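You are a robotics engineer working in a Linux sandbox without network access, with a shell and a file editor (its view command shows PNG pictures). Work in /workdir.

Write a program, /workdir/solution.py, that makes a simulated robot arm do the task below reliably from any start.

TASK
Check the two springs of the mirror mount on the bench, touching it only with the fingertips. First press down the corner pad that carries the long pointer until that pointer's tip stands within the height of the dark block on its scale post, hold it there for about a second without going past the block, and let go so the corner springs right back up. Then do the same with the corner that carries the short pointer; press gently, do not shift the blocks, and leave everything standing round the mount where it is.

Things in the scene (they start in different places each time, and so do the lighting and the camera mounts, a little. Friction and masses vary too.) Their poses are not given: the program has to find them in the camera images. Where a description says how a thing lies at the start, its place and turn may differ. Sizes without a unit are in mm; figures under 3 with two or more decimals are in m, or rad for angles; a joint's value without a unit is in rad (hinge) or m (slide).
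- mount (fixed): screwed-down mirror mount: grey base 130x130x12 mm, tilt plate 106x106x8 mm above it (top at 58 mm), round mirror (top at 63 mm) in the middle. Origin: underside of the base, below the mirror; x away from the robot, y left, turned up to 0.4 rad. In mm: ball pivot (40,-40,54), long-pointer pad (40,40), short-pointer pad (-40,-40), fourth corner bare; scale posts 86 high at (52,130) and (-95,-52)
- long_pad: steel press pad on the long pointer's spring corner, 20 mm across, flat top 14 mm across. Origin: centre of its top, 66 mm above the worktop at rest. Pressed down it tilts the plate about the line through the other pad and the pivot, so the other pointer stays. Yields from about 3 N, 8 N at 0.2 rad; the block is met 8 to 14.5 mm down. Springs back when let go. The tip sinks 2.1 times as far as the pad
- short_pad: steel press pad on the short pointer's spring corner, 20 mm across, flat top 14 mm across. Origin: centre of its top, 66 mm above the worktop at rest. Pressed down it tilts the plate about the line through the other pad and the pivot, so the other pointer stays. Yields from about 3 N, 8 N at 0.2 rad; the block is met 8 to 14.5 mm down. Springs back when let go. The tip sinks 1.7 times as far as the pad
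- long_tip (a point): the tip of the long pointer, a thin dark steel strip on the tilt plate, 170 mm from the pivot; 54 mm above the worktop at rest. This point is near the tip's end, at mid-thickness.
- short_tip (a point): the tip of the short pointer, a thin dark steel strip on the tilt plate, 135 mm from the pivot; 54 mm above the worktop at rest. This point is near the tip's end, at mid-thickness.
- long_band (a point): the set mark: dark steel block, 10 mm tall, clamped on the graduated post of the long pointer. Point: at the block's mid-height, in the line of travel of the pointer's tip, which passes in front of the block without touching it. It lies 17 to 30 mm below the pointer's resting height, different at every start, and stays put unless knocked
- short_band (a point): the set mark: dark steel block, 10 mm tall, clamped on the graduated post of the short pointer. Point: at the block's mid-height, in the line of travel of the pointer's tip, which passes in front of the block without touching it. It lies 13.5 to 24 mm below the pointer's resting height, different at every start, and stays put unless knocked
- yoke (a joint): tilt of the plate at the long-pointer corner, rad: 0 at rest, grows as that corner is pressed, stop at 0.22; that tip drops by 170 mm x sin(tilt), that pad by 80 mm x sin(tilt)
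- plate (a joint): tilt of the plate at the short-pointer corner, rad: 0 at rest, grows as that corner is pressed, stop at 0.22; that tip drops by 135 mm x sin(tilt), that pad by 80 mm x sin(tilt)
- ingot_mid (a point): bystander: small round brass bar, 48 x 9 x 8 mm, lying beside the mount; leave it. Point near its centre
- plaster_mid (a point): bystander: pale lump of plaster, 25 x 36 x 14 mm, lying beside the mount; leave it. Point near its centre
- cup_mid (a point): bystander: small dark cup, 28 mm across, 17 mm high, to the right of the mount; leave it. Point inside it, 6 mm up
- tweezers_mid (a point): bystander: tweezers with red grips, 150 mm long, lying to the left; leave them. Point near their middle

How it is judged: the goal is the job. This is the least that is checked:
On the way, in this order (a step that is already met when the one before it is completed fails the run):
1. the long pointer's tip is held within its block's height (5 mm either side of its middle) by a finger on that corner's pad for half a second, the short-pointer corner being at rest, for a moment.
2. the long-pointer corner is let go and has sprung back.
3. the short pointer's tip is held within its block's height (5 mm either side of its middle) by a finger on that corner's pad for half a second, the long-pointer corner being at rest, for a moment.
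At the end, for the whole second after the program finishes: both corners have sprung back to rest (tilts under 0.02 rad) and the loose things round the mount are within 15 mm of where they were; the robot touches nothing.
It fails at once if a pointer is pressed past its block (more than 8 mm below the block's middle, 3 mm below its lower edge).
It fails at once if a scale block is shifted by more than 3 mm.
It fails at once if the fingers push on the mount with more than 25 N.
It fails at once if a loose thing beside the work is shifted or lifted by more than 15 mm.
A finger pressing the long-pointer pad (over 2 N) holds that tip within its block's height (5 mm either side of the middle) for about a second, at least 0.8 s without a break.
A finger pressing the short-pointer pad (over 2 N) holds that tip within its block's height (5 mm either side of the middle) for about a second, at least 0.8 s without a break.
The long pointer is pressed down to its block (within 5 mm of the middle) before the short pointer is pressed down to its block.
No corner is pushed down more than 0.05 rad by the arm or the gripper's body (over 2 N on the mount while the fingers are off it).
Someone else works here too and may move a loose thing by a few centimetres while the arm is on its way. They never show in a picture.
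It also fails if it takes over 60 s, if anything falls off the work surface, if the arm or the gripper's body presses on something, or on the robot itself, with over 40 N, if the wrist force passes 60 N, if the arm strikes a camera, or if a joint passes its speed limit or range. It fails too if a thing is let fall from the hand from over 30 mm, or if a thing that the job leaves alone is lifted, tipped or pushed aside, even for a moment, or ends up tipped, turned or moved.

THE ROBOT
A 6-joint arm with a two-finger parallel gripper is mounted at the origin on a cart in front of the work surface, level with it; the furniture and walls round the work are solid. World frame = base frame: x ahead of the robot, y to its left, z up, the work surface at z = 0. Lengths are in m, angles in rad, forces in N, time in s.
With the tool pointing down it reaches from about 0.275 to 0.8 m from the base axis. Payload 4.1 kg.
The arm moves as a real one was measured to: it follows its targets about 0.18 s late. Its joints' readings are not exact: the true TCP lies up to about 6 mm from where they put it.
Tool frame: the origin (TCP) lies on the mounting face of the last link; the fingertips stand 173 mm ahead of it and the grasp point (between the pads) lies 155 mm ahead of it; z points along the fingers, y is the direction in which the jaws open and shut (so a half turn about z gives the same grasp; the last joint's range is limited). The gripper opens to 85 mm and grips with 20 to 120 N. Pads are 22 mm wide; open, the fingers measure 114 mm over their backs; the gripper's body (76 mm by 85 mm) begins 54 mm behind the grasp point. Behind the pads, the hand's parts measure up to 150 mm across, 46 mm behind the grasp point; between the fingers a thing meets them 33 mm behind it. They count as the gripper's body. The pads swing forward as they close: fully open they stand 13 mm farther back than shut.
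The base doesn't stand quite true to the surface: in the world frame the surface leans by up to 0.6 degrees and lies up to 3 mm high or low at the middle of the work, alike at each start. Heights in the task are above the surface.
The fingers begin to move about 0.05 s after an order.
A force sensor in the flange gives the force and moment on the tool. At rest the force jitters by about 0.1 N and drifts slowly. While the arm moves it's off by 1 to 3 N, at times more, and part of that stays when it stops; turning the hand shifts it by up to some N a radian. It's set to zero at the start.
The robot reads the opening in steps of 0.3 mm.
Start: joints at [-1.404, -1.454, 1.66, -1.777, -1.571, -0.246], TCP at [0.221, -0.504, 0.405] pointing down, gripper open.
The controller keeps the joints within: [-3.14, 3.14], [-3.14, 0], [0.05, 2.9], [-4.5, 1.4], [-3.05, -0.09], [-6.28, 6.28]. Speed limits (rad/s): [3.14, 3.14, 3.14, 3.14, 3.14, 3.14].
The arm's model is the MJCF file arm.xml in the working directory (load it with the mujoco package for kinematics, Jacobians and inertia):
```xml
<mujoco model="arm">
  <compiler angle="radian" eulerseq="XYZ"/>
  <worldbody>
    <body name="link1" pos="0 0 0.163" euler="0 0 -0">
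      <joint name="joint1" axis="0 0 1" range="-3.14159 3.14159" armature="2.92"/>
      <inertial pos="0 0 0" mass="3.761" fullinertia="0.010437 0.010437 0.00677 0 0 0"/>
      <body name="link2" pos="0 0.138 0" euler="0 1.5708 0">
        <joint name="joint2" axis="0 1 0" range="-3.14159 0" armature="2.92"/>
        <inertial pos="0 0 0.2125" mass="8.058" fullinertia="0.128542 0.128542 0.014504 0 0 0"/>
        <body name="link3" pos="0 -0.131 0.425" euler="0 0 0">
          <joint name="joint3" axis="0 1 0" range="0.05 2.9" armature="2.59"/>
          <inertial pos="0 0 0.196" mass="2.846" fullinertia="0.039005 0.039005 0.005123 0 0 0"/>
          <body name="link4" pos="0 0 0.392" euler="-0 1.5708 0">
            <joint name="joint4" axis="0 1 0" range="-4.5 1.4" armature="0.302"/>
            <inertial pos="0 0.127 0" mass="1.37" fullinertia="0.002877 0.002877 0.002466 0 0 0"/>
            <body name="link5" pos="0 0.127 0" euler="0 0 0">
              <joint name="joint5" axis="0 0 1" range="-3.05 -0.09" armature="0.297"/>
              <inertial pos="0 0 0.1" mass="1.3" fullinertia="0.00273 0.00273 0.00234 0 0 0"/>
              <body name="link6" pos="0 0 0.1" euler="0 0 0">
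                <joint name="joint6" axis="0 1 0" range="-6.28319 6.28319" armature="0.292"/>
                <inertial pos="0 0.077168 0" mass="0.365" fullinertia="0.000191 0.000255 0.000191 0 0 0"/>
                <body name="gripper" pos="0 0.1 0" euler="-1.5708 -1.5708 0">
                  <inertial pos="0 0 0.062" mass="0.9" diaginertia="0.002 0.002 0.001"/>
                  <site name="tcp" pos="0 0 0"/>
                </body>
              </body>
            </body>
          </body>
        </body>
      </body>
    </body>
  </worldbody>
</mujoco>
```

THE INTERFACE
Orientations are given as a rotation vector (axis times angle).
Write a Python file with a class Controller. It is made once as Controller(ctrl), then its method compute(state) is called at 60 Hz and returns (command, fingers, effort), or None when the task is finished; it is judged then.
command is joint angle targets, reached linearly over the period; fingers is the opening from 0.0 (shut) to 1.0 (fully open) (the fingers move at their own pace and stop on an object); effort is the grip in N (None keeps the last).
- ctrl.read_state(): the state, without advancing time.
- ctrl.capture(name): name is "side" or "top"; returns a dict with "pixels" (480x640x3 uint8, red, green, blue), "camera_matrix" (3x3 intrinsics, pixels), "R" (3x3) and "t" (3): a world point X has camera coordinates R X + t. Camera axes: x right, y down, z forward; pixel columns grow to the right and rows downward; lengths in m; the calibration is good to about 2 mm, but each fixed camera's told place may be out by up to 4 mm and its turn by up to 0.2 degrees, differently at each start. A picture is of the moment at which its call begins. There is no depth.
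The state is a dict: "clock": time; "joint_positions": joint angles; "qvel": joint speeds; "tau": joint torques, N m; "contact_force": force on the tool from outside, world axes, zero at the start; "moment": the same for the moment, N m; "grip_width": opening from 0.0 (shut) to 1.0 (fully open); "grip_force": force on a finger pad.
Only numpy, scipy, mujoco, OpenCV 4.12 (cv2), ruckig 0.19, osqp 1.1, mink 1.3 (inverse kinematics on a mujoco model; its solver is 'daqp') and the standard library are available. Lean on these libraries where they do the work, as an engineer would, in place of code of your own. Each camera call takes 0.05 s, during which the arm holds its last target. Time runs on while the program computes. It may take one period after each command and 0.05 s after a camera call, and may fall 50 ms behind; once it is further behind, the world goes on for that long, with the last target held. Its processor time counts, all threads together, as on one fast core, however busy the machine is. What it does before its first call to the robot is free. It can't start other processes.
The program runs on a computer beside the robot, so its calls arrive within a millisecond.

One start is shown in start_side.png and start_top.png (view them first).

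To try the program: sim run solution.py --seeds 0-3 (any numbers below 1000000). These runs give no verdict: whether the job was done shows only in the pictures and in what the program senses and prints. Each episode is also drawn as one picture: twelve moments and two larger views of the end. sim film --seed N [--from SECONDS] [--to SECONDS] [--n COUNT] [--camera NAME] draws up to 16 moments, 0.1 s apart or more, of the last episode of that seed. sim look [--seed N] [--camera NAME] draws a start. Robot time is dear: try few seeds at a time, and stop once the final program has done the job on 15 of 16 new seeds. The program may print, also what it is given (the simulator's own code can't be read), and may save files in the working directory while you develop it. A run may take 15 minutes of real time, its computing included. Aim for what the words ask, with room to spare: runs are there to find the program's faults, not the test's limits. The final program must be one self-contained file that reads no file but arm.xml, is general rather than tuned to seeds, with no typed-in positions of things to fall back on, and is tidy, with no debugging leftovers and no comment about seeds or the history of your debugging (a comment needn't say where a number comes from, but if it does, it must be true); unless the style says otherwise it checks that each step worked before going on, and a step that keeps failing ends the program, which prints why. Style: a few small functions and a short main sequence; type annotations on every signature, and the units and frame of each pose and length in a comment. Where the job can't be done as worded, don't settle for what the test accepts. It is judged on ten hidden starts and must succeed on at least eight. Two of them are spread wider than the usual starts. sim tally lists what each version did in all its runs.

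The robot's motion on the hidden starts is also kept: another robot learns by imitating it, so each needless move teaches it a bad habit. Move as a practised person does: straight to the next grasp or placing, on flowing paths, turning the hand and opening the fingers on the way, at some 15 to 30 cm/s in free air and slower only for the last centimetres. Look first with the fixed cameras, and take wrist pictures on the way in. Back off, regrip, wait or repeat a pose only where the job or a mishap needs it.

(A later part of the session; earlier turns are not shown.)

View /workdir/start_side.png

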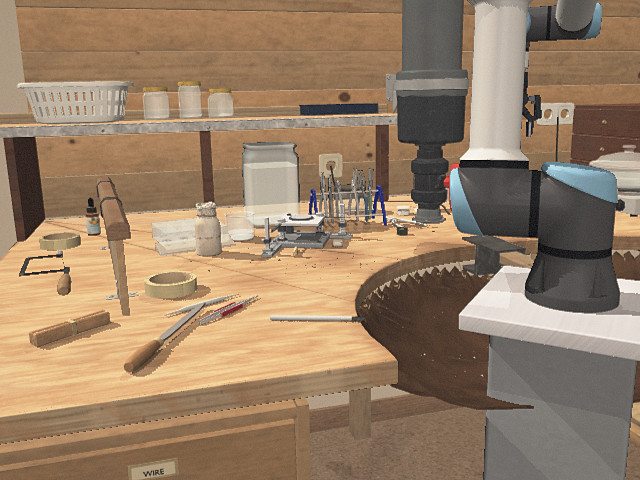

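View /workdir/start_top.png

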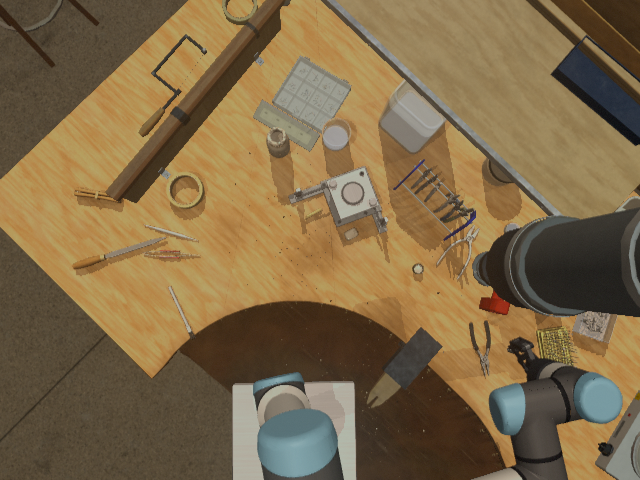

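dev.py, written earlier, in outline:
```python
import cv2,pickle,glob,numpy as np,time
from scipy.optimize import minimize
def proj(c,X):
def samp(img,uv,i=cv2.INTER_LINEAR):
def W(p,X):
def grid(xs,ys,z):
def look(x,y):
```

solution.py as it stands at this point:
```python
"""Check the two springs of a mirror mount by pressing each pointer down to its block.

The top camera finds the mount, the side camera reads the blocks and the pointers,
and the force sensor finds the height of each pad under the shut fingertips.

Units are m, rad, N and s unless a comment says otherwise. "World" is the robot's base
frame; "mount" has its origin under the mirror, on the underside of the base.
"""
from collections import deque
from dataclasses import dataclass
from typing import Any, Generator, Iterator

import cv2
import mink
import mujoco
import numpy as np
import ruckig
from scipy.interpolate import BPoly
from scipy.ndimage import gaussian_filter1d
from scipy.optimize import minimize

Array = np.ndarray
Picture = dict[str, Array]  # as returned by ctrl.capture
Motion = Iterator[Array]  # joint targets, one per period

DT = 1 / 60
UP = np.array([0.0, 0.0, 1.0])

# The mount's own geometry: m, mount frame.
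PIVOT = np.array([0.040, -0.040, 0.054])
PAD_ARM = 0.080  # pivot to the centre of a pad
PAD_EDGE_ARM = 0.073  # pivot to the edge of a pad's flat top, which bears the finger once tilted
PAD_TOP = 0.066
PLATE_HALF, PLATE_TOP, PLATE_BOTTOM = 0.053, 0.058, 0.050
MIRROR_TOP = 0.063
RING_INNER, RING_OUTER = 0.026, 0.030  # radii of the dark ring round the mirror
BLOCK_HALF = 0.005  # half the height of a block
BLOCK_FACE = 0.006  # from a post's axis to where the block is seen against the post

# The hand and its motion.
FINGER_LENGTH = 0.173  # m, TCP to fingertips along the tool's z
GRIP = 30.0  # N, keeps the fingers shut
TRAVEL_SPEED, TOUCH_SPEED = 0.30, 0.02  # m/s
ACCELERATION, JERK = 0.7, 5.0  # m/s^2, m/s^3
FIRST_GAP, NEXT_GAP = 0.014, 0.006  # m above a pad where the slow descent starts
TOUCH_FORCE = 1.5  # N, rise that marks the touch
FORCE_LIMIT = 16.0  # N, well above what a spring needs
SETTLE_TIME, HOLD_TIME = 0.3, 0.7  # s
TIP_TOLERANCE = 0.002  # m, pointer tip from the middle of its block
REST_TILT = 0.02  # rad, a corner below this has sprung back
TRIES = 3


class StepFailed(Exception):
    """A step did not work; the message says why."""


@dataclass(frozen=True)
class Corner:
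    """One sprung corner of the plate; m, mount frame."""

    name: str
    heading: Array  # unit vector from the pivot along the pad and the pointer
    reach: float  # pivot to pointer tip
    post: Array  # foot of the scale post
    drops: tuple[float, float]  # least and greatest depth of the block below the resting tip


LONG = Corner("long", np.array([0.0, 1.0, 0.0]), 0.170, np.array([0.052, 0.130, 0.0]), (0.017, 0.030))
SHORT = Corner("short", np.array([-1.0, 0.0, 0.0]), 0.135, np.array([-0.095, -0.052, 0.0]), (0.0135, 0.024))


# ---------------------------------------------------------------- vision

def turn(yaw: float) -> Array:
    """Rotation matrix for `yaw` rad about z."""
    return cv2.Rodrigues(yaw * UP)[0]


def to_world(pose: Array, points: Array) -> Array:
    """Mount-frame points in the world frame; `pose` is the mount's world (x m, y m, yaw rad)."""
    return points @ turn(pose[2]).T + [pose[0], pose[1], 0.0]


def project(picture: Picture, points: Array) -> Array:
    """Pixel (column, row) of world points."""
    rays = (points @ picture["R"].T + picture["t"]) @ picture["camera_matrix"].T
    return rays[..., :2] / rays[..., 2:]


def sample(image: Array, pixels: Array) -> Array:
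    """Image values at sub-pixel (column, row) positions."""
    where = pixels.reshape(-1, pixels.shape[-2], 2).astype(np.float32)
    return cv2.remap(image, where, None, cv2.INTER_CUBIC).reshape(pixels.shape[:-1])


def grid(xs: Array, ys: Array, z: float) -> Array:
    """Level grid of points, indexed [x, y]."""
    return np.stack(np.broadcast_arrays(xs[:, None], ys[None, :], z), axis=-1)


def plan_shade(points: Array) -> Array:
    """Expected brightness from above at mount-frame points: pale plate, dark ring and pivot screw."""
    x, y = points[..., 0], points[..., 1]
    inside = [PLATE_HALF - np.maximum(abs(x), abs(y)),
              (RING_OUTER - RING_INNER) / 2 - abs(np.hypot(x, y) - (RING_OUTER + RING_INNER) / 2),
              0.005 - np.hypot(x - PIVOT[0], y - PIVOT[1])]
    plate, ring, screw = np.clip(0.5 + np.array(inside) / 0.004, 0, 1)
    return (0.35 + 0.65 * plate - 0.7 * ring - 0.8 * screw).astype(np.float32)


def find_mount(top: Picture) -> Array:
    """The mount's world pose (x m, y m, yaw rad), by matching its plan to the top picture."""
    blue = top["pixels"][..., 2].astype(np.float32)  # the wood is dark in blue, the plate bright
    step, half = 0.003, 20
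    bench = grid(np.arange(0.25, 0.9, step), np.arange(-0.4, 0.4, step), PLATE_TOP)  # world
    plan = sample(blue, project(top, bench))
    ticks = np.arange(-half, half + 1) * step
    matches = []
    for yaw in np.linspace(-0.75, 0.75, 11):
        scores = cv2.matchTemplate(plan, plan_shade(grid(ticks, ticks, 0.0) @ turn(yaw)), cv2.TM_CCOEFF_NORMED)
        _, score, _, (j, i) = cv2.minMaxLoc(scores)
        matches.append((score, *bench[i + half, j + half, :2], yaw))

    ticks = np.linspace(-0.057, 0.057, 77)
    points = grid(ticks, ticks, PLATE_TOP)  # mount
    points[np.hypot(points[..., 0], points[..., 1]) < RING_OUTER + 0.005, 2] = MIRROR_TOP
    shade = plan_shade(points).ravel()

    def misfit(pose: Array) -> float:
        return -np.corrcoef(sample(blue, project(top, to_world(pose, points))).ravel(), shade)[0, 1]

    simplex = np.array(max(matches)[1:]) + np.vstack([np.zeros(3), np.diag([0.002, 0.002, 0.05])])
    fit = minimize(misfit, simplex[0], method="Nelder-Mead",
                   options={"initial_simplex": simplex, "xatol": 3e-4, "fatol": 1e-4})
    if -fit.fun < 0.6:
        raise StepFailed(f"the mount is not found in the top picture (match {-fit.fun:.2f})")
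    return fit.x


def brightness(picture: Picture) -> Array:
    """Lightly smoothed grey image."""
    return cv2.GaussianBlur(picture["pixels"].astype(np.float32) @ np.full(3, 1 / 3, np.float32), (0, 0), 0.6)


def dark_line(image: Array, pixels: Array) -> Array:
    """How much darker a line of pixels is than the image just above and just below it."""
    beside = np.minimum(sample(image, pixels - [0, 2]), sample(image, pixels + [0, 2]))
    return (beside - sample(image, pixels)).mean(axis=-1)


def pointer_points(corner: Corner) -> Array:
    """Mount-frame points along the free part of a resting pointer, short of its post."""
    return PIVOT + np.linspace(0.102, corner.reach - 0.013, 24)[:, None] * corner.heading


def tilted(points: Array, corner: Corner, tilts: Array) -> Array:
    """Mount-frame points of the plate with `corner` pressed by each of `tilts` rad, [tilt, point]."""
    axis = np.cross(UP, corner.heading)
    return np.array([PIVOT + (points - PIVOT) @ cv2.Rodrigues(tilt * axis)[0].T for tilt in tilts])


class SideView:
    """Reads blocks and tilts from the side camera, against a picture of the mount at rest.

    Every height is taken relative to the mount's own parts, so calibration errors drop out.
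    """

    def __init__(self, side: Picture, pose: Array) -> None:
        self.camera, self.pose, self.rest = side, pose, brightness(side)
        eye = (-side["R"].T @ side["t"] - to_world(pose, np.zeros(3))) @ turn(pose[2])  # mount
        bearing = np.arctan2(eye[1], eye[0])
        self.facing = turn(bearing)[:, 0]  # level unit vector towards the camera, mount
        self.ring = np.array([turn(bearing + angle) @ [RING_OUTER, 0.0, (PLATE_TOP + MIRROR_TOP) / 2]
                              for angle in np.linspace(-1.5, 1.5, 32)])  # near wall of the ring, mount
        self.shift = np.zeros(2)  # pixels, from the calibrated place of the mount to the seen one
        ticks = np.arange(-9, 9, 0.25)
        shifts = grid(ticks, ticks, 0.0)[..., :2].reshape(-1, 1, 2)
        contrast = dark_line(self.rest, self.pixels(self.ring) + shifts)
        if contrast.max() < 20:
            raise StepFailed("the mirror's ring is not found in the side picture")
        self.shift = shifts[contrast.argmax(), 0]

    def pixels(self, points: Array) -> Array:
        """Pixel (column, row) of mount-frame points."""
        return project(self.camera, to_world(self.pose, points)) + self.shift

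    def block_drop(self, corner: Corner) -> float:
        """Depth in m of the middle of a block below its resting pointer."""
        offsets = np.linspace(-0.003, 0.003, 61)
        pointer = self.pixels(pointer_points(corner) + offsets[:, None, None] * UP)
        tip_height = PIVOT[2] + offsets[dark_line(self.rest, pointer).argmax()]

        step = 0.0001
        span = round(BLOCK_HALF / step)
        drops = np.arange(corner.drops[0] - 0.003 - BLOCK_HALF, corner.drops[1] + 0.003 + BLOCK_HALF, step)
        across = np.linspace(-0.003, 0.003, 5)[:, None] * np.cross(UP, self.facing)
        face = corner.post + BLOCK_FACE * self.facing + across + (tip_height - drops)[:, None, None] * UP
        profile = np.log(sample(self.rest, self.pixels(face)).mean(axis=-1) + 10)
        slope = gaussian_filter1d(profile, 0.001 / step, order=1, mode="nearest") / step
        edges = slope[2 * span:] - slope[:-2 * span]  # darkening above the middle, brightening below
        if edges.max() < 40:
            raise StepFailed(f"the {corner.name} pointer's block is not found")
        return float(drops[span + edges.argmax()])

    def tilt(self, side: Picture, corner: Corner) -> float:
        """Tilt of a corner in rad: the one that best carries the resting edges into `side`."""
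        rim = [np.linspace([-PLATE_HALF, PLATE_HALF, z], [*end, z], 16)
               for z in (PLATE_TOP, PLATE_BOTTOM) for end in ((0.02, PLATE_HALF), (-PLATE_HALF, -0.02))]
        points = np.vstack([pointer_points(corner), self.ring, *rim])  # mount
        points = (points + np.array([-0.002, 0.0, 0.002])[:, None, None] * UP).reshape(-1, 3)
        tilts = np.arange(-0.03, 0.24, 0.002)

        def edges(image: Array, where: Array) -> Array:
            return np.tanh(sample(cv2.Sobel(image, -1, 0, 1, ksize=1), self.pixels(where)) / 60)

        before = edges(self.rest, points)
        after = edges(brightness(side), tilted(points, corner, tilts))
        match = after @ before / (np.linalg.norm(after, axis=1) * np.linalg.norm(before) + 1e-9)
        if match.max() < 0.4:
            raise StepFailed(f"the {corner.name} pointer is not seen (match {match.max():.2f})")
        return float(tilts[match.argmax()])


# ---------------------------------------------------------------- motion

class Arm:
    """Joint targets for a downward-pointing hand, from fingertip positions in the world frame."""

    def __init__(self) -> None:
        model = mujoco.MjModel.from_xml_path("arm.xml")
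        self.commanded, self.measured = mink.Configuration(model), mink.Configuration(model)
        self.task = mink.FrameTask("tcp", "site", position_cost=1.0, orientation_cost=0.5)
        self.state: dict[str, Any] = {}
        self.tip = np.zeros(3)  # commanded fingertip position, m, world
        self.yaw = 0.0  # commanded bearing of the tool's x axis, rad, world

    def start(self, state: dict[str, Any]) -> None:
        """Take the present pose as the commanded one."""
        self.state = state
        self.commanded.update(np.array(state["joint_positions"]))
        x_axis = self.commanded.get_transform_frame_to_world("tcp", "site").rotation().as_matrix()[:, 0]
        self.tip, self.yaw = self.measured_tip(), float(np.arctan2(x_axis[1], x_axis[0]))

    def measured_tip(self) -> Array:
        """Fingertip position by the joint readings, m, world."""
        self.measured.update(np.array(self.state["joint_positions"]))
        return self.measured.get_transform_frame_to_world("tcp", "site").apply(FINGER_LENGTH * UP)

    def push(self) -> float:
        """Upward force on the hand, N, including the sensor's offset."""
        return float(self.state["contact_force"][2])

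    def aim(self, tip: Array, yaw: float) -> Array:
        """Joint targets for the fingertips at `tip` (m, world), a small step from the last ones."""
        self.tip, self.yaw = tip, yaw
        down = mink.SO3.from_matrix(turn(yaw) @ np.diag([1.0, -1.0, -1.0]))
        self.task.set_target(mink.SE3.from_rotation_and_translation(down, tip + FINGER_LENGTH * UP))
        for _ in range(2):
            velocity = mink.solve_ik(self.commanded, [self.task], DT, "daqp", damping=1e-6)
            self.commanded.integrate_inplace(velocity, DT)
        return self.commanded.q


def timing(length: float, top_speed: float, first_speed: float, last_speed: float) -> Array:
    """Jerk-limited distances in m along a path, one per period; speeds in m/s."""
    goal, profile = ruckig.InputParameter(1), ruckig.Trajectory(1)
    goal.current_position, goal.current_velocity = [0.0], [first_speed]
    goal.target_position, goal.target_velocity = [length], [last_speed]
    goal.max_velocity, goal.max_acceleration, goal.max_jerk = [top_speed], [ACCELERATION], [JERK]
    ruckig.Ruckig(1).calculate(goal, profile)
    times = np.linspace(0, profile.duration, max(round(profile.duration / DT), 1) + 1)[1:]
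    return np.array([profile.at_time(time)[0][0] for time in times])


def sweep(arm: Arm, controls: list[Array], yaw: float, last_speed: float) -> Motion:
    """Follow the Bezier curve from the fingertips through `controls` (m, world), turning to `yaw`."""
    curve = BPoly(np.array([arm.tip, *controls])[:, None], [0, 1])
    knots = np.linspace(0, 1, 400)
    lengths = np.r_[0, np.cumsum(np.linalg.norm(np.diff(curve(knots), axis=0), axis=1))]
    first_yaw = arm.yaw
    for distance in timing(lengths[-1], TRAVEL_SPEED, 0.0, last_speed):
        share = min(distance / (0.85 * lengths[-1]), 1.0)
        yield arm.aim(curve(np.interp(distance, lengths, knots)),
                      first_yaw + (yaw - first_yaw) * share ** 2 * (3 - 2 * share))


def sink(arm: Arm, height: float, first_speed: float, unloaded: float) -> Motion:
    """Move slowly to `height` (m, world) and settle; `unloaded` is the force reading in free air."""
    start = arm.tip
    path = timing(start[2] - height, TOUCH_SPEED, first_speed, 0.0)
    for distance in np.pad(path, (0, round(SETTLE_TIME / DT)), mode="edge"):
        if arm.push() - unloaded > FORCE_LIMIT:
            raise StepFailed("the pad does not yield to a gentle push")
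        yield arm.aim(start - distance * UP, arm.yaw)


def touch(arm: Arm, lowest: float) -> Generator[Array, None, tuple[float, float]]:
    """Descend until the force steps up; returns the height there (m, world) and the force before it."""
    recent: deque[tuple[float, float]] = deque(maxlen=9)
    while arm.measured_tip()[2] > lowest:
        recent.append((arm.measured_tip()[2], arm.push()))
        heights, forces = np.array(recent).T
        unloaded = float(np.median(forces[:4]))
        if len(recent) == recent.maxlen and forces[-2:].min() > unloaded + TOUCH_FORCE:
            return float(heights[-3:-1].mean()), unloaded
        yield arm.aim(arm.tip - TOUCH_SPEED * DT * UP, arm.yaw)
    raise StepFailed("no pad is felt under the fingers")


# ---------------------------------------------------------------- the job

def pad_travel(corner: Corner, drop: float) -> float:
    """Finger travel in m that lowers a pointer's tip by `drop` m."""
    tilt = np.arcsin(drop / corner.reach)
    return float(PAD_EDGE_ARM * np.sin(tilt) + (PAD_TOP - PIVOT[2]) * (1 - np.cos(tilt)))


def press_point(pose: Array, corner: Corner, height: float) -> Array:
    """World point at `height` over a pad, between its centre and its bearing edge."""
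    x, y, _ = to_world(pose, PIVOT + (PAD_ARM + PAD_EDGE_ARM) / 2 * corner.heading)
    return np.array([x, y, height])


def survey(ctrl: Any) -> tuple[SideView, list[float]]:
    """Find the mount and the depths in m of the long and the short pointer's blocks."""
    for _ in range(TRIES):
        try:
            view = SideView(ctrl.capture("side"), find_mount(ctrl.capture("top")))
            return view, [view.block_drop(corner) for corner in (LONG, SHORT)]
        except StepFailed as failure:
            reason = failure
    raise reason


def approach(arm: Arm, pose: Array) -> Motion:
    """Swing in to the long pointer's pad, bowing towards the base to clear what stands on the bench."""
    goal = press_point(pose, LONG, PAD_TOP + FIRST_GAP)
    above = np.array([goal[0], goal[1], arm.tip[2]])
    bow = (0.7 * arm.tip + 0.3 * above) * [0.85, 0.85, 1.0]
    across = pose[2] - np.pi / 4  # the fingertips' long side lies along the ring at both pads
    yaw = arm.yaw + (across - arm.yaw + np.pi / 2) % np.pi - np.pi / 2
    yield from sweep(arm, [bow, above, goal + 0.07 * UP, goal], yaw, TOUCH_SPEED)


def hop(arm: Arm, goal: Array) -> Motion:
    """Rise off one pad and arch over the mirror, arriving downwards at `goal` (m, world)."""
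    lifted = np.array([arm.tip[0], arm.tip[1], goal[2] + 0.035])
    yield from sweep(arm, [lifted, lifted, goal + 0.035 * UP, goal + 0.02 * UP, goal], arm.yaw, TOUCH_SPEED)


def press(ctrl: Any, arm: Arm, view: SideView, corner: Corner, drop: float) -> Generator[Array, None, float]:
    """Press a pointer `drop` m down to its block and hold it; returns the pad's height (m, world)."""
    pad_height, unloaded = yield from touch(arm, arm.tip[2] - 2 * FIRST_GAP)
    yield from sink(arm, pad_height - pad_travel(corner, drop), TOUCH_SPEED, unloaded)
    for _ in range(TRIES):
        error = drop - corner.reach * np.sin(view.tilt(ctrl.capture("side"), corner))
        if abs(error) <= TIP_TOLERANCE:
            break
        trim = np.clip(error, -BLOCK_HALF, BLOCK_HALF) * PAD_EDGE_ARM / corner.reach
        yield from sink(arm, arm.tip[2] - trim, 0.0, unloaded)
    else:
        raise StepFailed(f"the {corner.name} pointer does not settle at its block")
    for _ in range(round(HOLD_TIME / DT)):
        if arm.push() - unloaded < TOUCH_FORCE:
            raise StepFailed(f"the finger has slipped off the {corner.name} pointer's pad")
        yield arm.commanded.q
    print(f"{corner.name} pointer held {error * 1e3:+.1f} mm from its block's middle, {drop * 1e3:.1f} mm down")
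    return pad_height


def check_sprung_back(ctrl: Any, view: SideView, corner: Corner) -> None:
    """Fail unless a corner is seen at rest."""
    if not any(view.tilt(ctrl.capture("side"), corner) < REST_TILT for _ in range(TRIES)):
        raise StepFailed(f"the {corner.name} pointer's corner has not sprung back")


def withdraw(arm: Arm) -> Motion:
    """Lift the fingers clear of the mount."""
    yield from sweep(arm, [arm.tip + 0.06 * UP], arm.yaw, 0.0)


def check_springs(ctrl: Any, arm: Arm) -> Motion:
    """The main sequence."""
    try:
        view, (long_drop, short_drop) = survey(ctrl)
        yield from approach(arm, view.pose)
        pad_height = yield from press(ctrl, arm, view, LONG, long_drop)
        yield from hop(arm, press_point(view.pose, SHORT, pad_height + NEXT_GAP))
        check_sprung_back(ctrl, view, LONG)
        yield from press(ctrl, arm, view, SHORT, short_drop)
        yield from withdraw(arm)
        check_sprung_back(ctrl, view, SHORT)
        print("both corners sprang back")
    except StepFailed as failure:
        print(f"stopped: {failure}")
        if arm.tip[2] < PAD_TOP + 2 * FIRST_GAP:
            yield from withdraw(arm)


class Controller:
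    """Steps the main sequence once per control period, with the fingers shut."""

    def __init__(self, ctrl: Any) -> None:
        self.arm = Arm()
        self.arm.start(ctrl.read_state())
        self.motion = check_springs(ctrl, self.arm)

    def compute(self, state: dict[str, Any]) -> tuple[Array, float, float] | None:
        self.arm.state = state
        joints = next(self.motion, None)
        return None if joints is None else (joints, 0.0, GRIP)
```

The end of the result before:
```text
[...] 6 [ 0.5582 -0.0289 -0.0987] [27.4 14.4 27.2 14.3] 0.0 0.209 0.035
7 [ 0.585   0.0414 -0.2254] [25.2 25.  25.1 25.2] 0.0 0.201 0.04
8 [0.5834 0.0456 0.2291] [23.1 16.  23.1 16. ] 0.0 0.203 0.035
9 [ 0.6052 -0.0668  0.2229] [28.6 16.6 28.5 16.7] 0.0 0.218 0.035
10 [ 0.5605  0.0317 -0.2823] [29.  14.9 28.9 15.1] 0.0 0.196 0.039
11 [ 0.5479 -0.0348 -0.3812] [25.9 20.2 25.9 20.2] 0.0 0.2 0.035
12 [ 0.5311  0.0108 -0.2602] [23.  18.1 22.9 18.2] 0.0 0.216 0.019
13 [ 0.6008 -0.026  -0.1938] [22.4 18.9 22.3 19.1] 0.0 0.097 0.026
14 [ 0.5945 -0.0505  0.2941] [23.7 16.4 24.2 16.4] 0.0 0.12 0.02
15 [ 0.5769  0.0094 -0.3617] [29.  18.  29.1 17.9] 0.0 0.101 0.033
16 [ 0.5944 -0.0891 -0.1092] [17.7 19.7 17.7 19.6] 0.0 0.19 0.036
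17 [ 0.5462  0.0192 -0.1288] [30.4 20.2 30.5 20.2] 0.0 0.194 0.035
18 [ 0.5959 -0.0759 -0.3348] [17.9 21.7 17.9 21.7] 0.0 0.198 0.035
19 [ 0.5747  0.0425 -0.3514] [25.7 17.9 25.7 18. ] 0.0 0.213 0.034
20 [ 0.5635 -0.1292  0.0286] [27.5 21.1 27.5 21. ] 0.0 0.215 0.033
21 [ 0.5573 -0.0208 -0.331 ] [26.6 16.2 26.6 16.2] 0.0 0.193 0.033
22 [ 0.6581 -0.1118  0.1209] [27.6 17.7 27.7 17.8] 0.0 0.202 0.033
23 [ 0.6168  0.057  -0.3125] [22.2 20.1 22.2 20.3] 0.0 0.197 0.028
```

```bash
cd /workdir; sed -i 's/^BLOCK_FACE = 0.006/BLOCK_FACE = 0.009/' solution.py; cat solution.py wrap.txt > t.py; sim run t.py --seeds 0-1; ls pics pics/* data/r_*; python -c "import matplotlib"
```

```text
seed 0: ran (11.25 s)
  peaks (forces smoothed over 0.04 s; joint_speed as a share of its limit): {'wrist_N': 10.56, 'joint_speed': 0.2}
  printed:
    long pointer held +0.4 mm from its block's middle, 19.7 mm down
    short pointer held +0.7 mm from its block's middle, 23.0 mm down
    both corners sprang back
seed 1: ran (11.7 s)
  peaks (forces smoothed over 0.04 s; joint_speed as a share of its limit): {'wrist_N': 9.37, 'joint_speed': 0.24}
  printed:
    long pointer held -0.1 mm from its block's middle, 20.9 mm down
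    short pointer held +0.6 mm from its block's middle, 13.8 mm down
    both corners sprang back
seed 0 drawn, picture: /workdir/pics/film_28_0.png
seed 1 drawn, picture: /workdir/pics/film_28_1.png
2 run
data/r_1799216974071.pkl
data/r_1799216974897.pkl
pics/film_28_0.png
pics/film_28_1.png
pics/look_1.png

pics:
film_28_0.png
film_28_1.png
look_1.png
Traceback (most recent call last):
  File "<string>", line 1, in <module>
    import matplotlib
ModuleNotFoundError: No module named 'matplotlib'
```

```bash
cd /workdir; cat > show.py <<'E'
from dev import np,cv2,pickle,glob,samp
import solution as S,sys
F=sorted(glob.glob('data/r_*'))[-int(sys.argv[1]):]
rows=[];pl=[]
for f in F:
    L,pics=pickle.load(open(f,'rb'))
    v=S.SideView(pics[0][2],S.find_mount(pics[1][2]));sides=[p for p in pics if p[1]=='side']
    u0,v0=v.pixels(np.array([0,.02,.05]));r=[]
    for t,n,p in ([sides[1],sides[-2]]):
        r.append(samp(p['pixels'][...,::-1].copy(),np.stack(np.meshgrid(u0+np.arange(-76,76,1/6),v0+np.arange(-34,36,1/6)),-1),cv2.INTER_CUBIC))
    rows.append(np.hstack(r))
    im=np.full((500,1800,3),255,np.uint8);t=L[:,0]*140
    for k in range(13):cv2.line(im,(k*140,0),(k*140,500),(220,220,220))
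    for k in range(0,500,50):cv2.line(im,(0,k),(1800,k),(220,220,220))
    for y,c in[(450-(L[:,3]-.04)*5000,(0,0,0)),(450-(L[:,6]-.04)*5000,(0,150,0)),(400-L[:,9]*25,(0,0,255)),(400-L[:,7]*25,(255,0,0)),(400-L[:,8]*25,(255,150,150))]:
        cv2.polylines(im,[np.c_[t,y].astype(np.int32)],False,c)
    pl.append(im)
    print(f,[round(p[0],2) for p in pics],[(round(a,2),round(b,3)) for a,b in zip(L[:-1,0],np.diff(L[:,0])) if b>.02])
for i in range(0,len(rows),4):cv2.imwrite('z%d.png'%(i//4),np.vstack(rows[i:i+4]))
cv2.imwrite('plot.png',np.vstack(pl[:4]))
E
python show.py 2
```

View /workdir/pics/film_28_0.png

View /workdir/z0.png

View /workdir/plot.png

```text
data/r_1799216974071.pkl [0.0, 0.05, 4.83, 5.42, 7.23, 8.28, 8.85, 10.35] [(np.float64(0.0), np.float64(0.117)), (np.float64(4.83), np.float64(0.067)), (np.float64(5.42), np.float64(0.067)), (np.float64(7.23), np.float64(0.067)), (np.float64(8.28), np.float64(0.067)), (np.float64(8.85), np.float64(0.067))]
data/r_1799216974897.pkl [0.0, 0.05, 4.13, 4.7, 6.52, 7.83, 8.4, 9.9] [(np.float64(0.0), np.float64(0.117)), (np.float64(4.13), np.float64(0.067)), (np.float64(4.7), np.float64(0.067)), (np.float64(6.52), np.float64(0.067)), (np.float64(7.83), np.float64(0.067)), (np.float64(8.4), np.float64(0.067))]
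```

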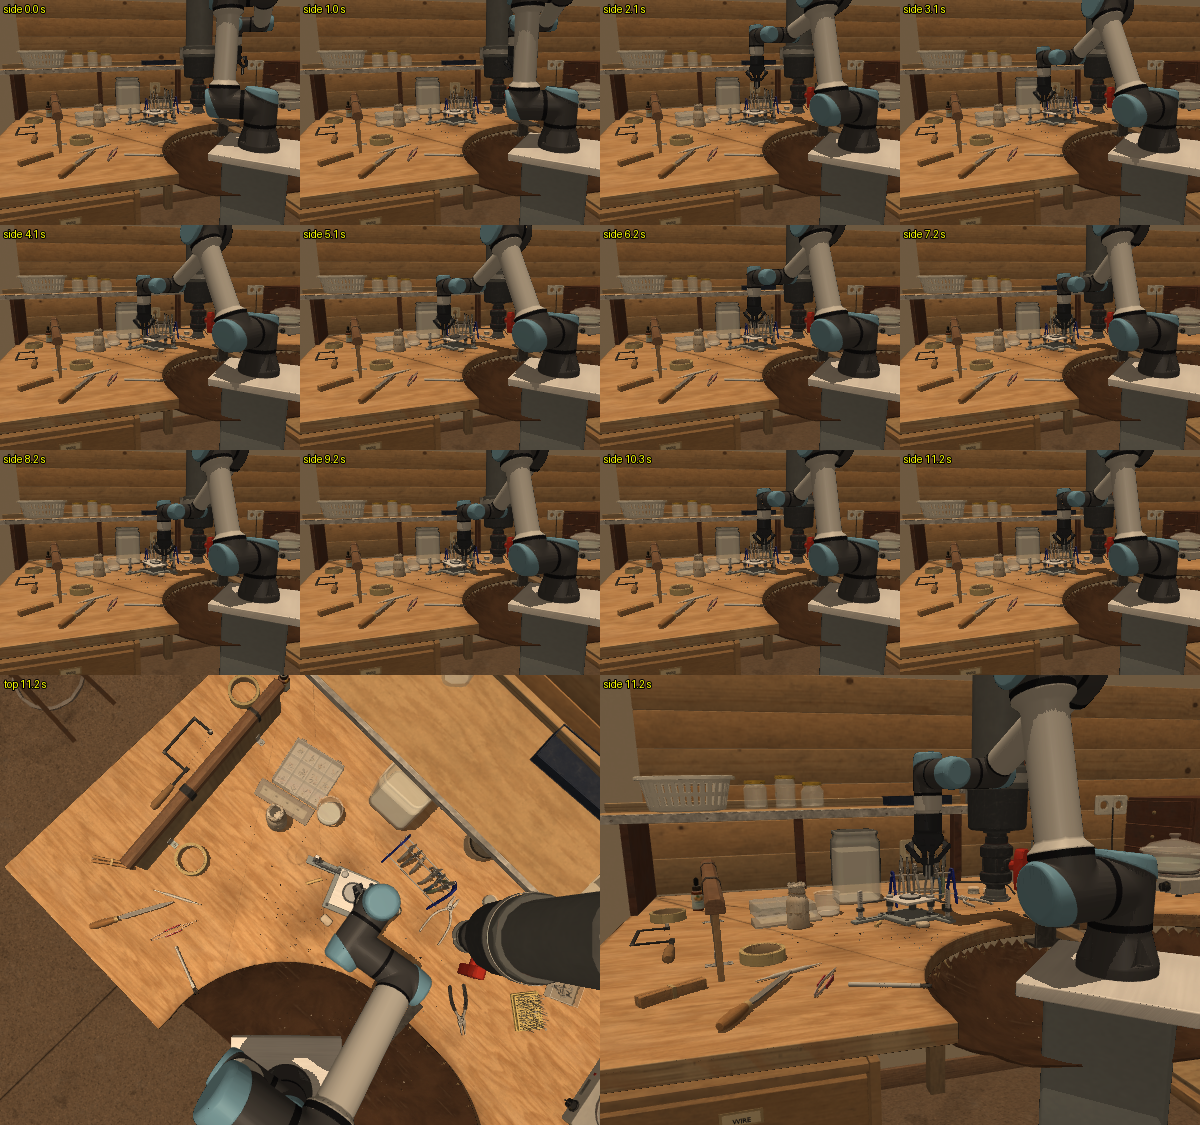

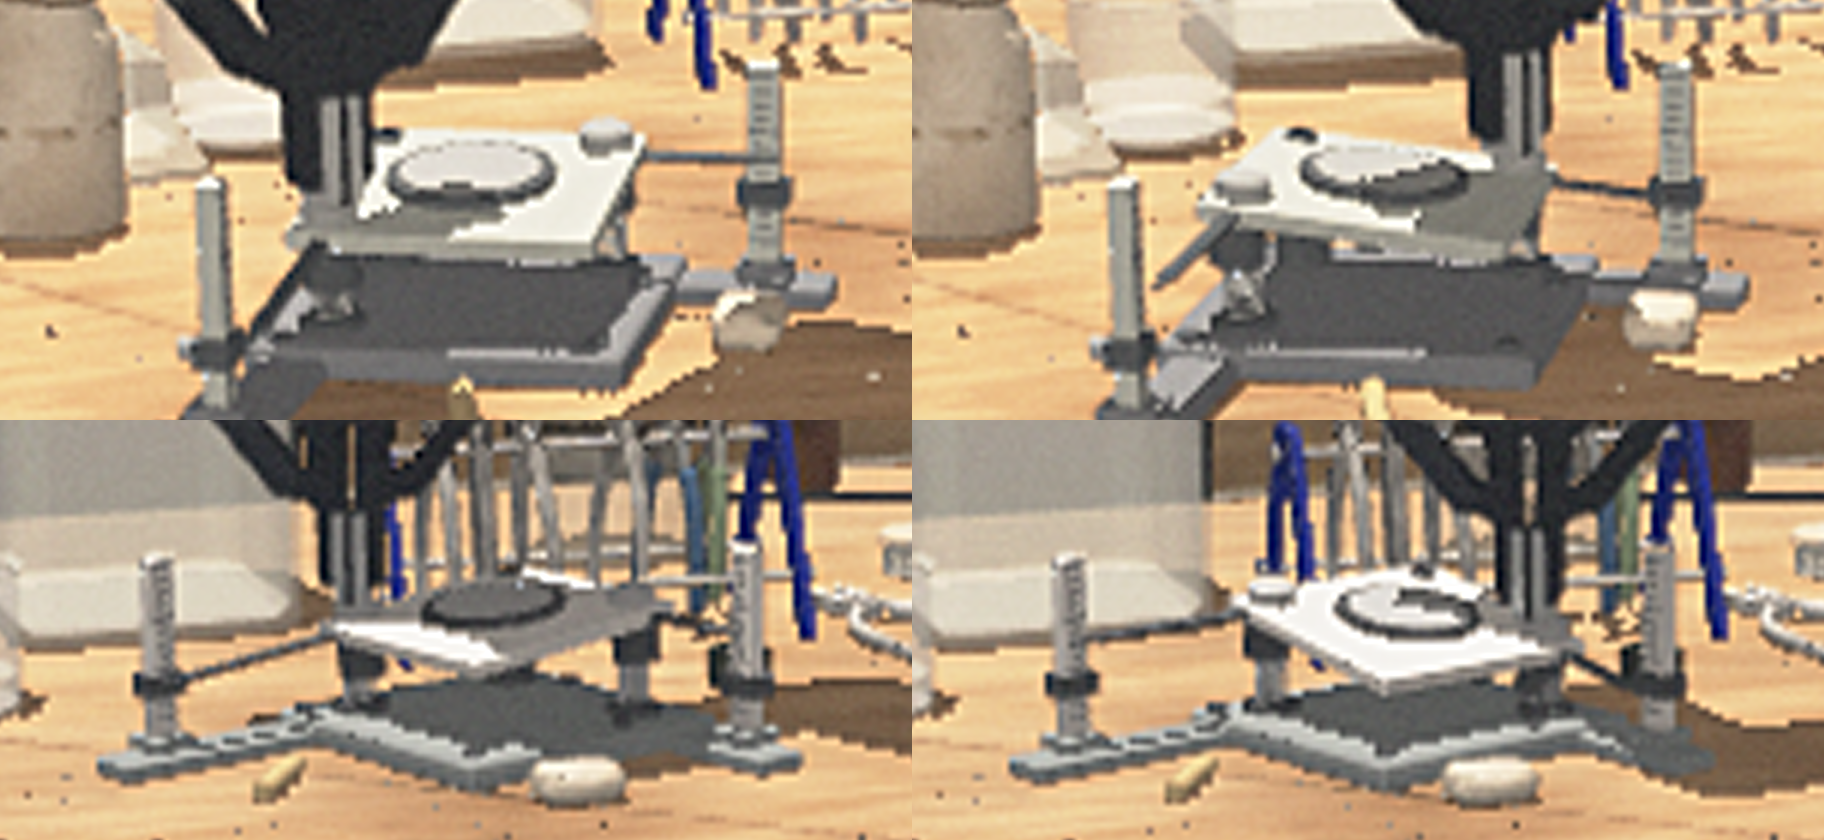

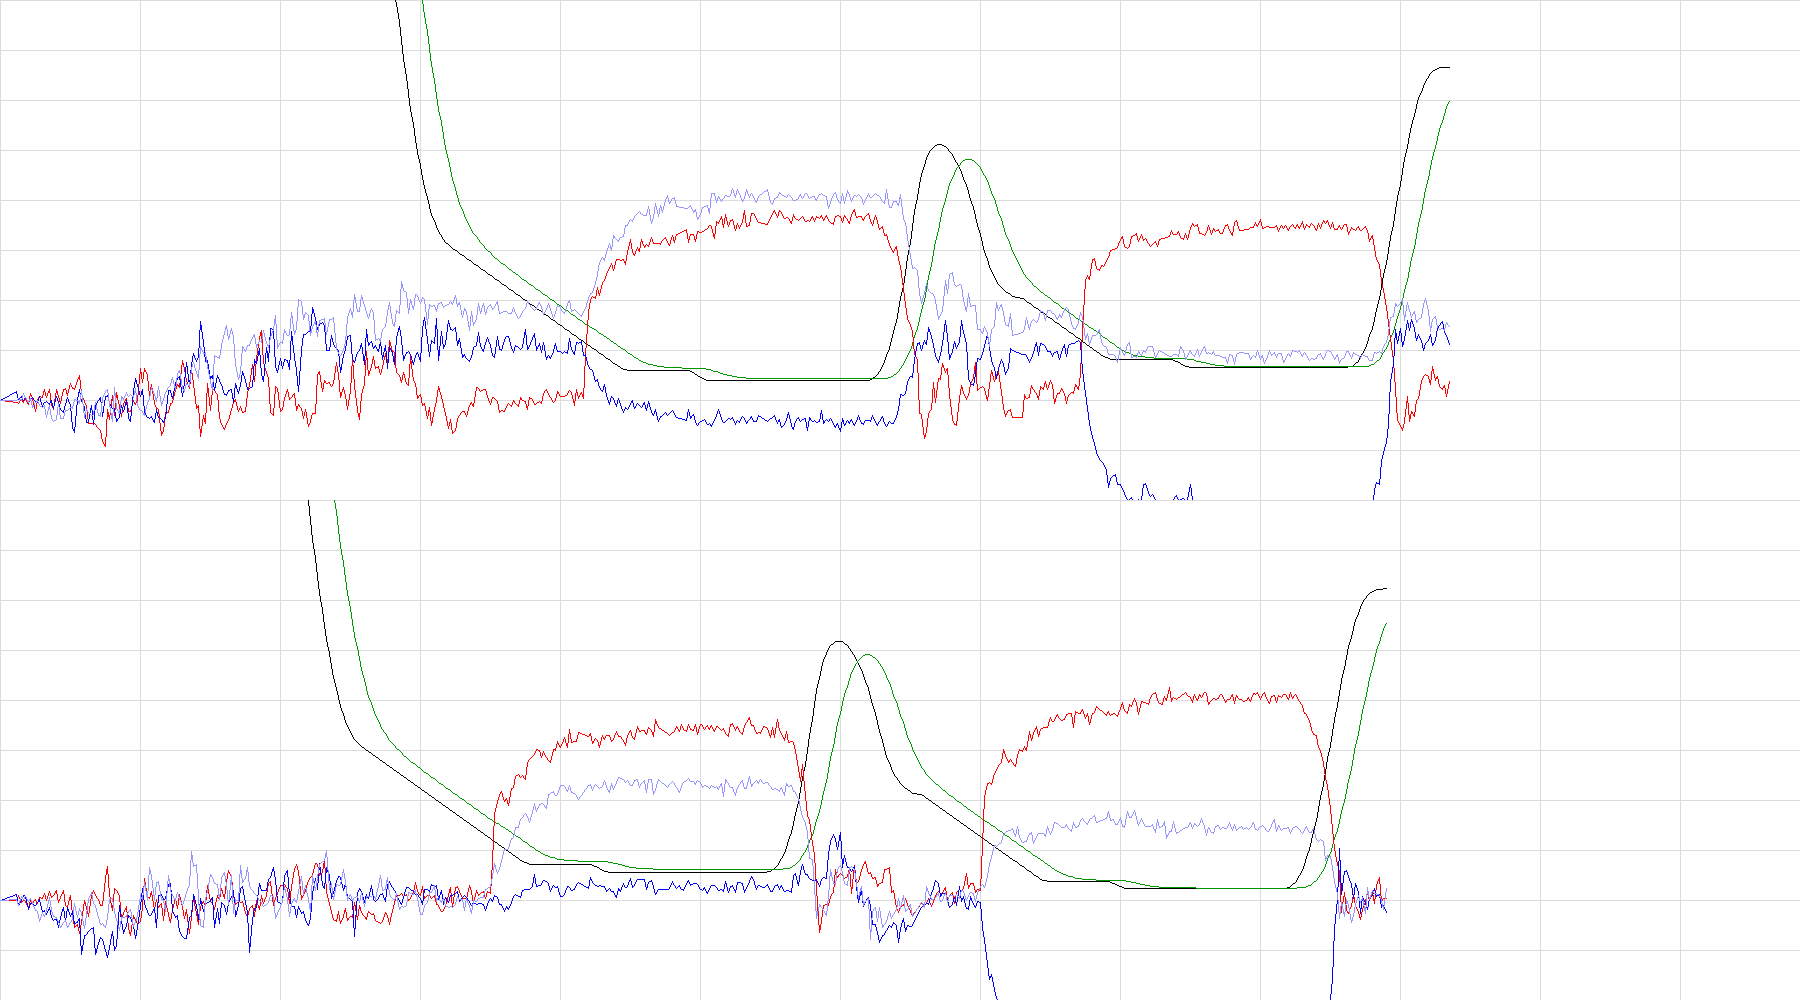

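```bash
cd /workdir; cat > cal.py <<'E'
from dev import np,cv2,pickle,glob
import sys,re,types
src=open('solution.py').read().replace("        if match.max() < 0.4","        self.m=(tilts,match)\n        if match.max() < 0.4")
S=types.ModuleType('S');sys.modules['S']=S;exec(src,S.__dict__)
for f in sorted(glob.glob('data/r_*'))[-int(sys.argv[1]):]:
    L,pics=pickle.load(open(f,'rb'))
    v=S.SideView(pics[0][2],S.find_mount(pics[1][2]));print(f[-10:],v.pose)
    t,fz=L[:,0],L[:,9];c=S.LONG;cs=iter([S.LONG,S.SHORT])
    on=[i for i in range(150,len(t)-25) if fz[i]-np.median(fz[i-12:i-3])>1.2 and fz[i+3:i+25].min()-np.median(fz[i-12:i-3])>2.2 and L[i,6]<.08]
    on=[i for i in on if not any(0<i-j<60 for j in on)]
    for tp,n,p in pics[2:]:
        k=int(tp>t[on[-1]]) if len(on)>1 else 0;c=[S.LONG,S.SHORT][k];i0=on[k];i=np.searchsorted(t,tp-1e-3)
        th=v.tilt(p,c);T,M=v.m;z0=L[i0-1:i0+1,6].mean();f0=np.median(L[i0-12:i0-3,7:10],0)
        s='  %5s t%.2f tilt %.3f m %.2f 2nd %.2f'%(c.name,tp,th,M.max(),M[abs(T-th)>.03].max())
        if th>.03: s+=' z0 %.1f travel cmd %.2f meas %.2f 73model %.2f err %.1f F %s'%(z0*1e3,(z0-L[i,3])*1e3,(z0-L[i,6])*1e3,73*np.sin(th)+12*(1-np.cos(th)),1e3*(v.block_drop(c)-c.reach*np.sin(th)),np.round((L[i-5:i,7:10].mean(0)-f0)@S.turn(v.pose[2]),1))
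        print(s)
E
python cal.py 2
```

```text
974071.pkl [0.5504 0.077  0.3601]
   long t4.83 tilt 0.094 m 0.70 2nd 0.44 z0 65.3 travel cmd 9.39 meas 8.91 73model 6.90 err 4.9 F [-0.8  5.   6.2]
   long t5.42 tilt 0.124 m 0.67 2nd 0.45 z0 65.3 travel cmd 11.51 meas 11.03 73model 9.12 err -0.1 F [-1.   5.2  7. ]
   long t7.23 tilt 0.002 m 0.75 2nd 0.41
  short t8.28 tilt 0.080 m 0.71 2nd 0.29 z0 65.7 travel cmd 7.53 meas 7.32 73model 5.87 err 3.0 F [-5.9  0.7  6. ]
  short t8.85 tilt 0.098 m 0.63 2nd 0.28 z0 65.7 travel cmd 9.15 meas 8.97 73model 7.20 err 0.6 F [-6.7  0.6  6.7]
  short t10.35 tilt -0.002 m 0.77 2nd 0.30
974897.pkl [ 0.5653 -0.1837 -0.3935]
   long t4.13 tilt 0.094 m 0.76 2nd 0.26 z0 66.0 travel cmd 8.85 meas 8.20 73model 6.90 err 3.7 F [-1.1  4.3  6.1]
   long t4.70 tilt 0.114 m 0.74 2nd 0.35 z0 66.0 travel cmd 10.45 meas 9.81 73model 8.38 err 0.4 F [-1.1  4.4  6.5]
   long t6.52 tilt 0.000 m 0.96 2nd 0.57
  short t7.83 tilt 0.150 m 0.77 2nd 0.43 z0 66.3 travel cmd 12.62 meas 12.36 73model 11.04 err 2.8 F [-6.7  0.5  6.9]
  short t8.40 tilt 0.166 m 0.74 2nd 0.44 z0 66.3 travel cmd 14.14 meas 13.90 73model 12.23 err 0.7 F [-6.9 -0.   7.7]
  short t9.90 tilt 0.000 m 0.97 2nd 0.57
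```

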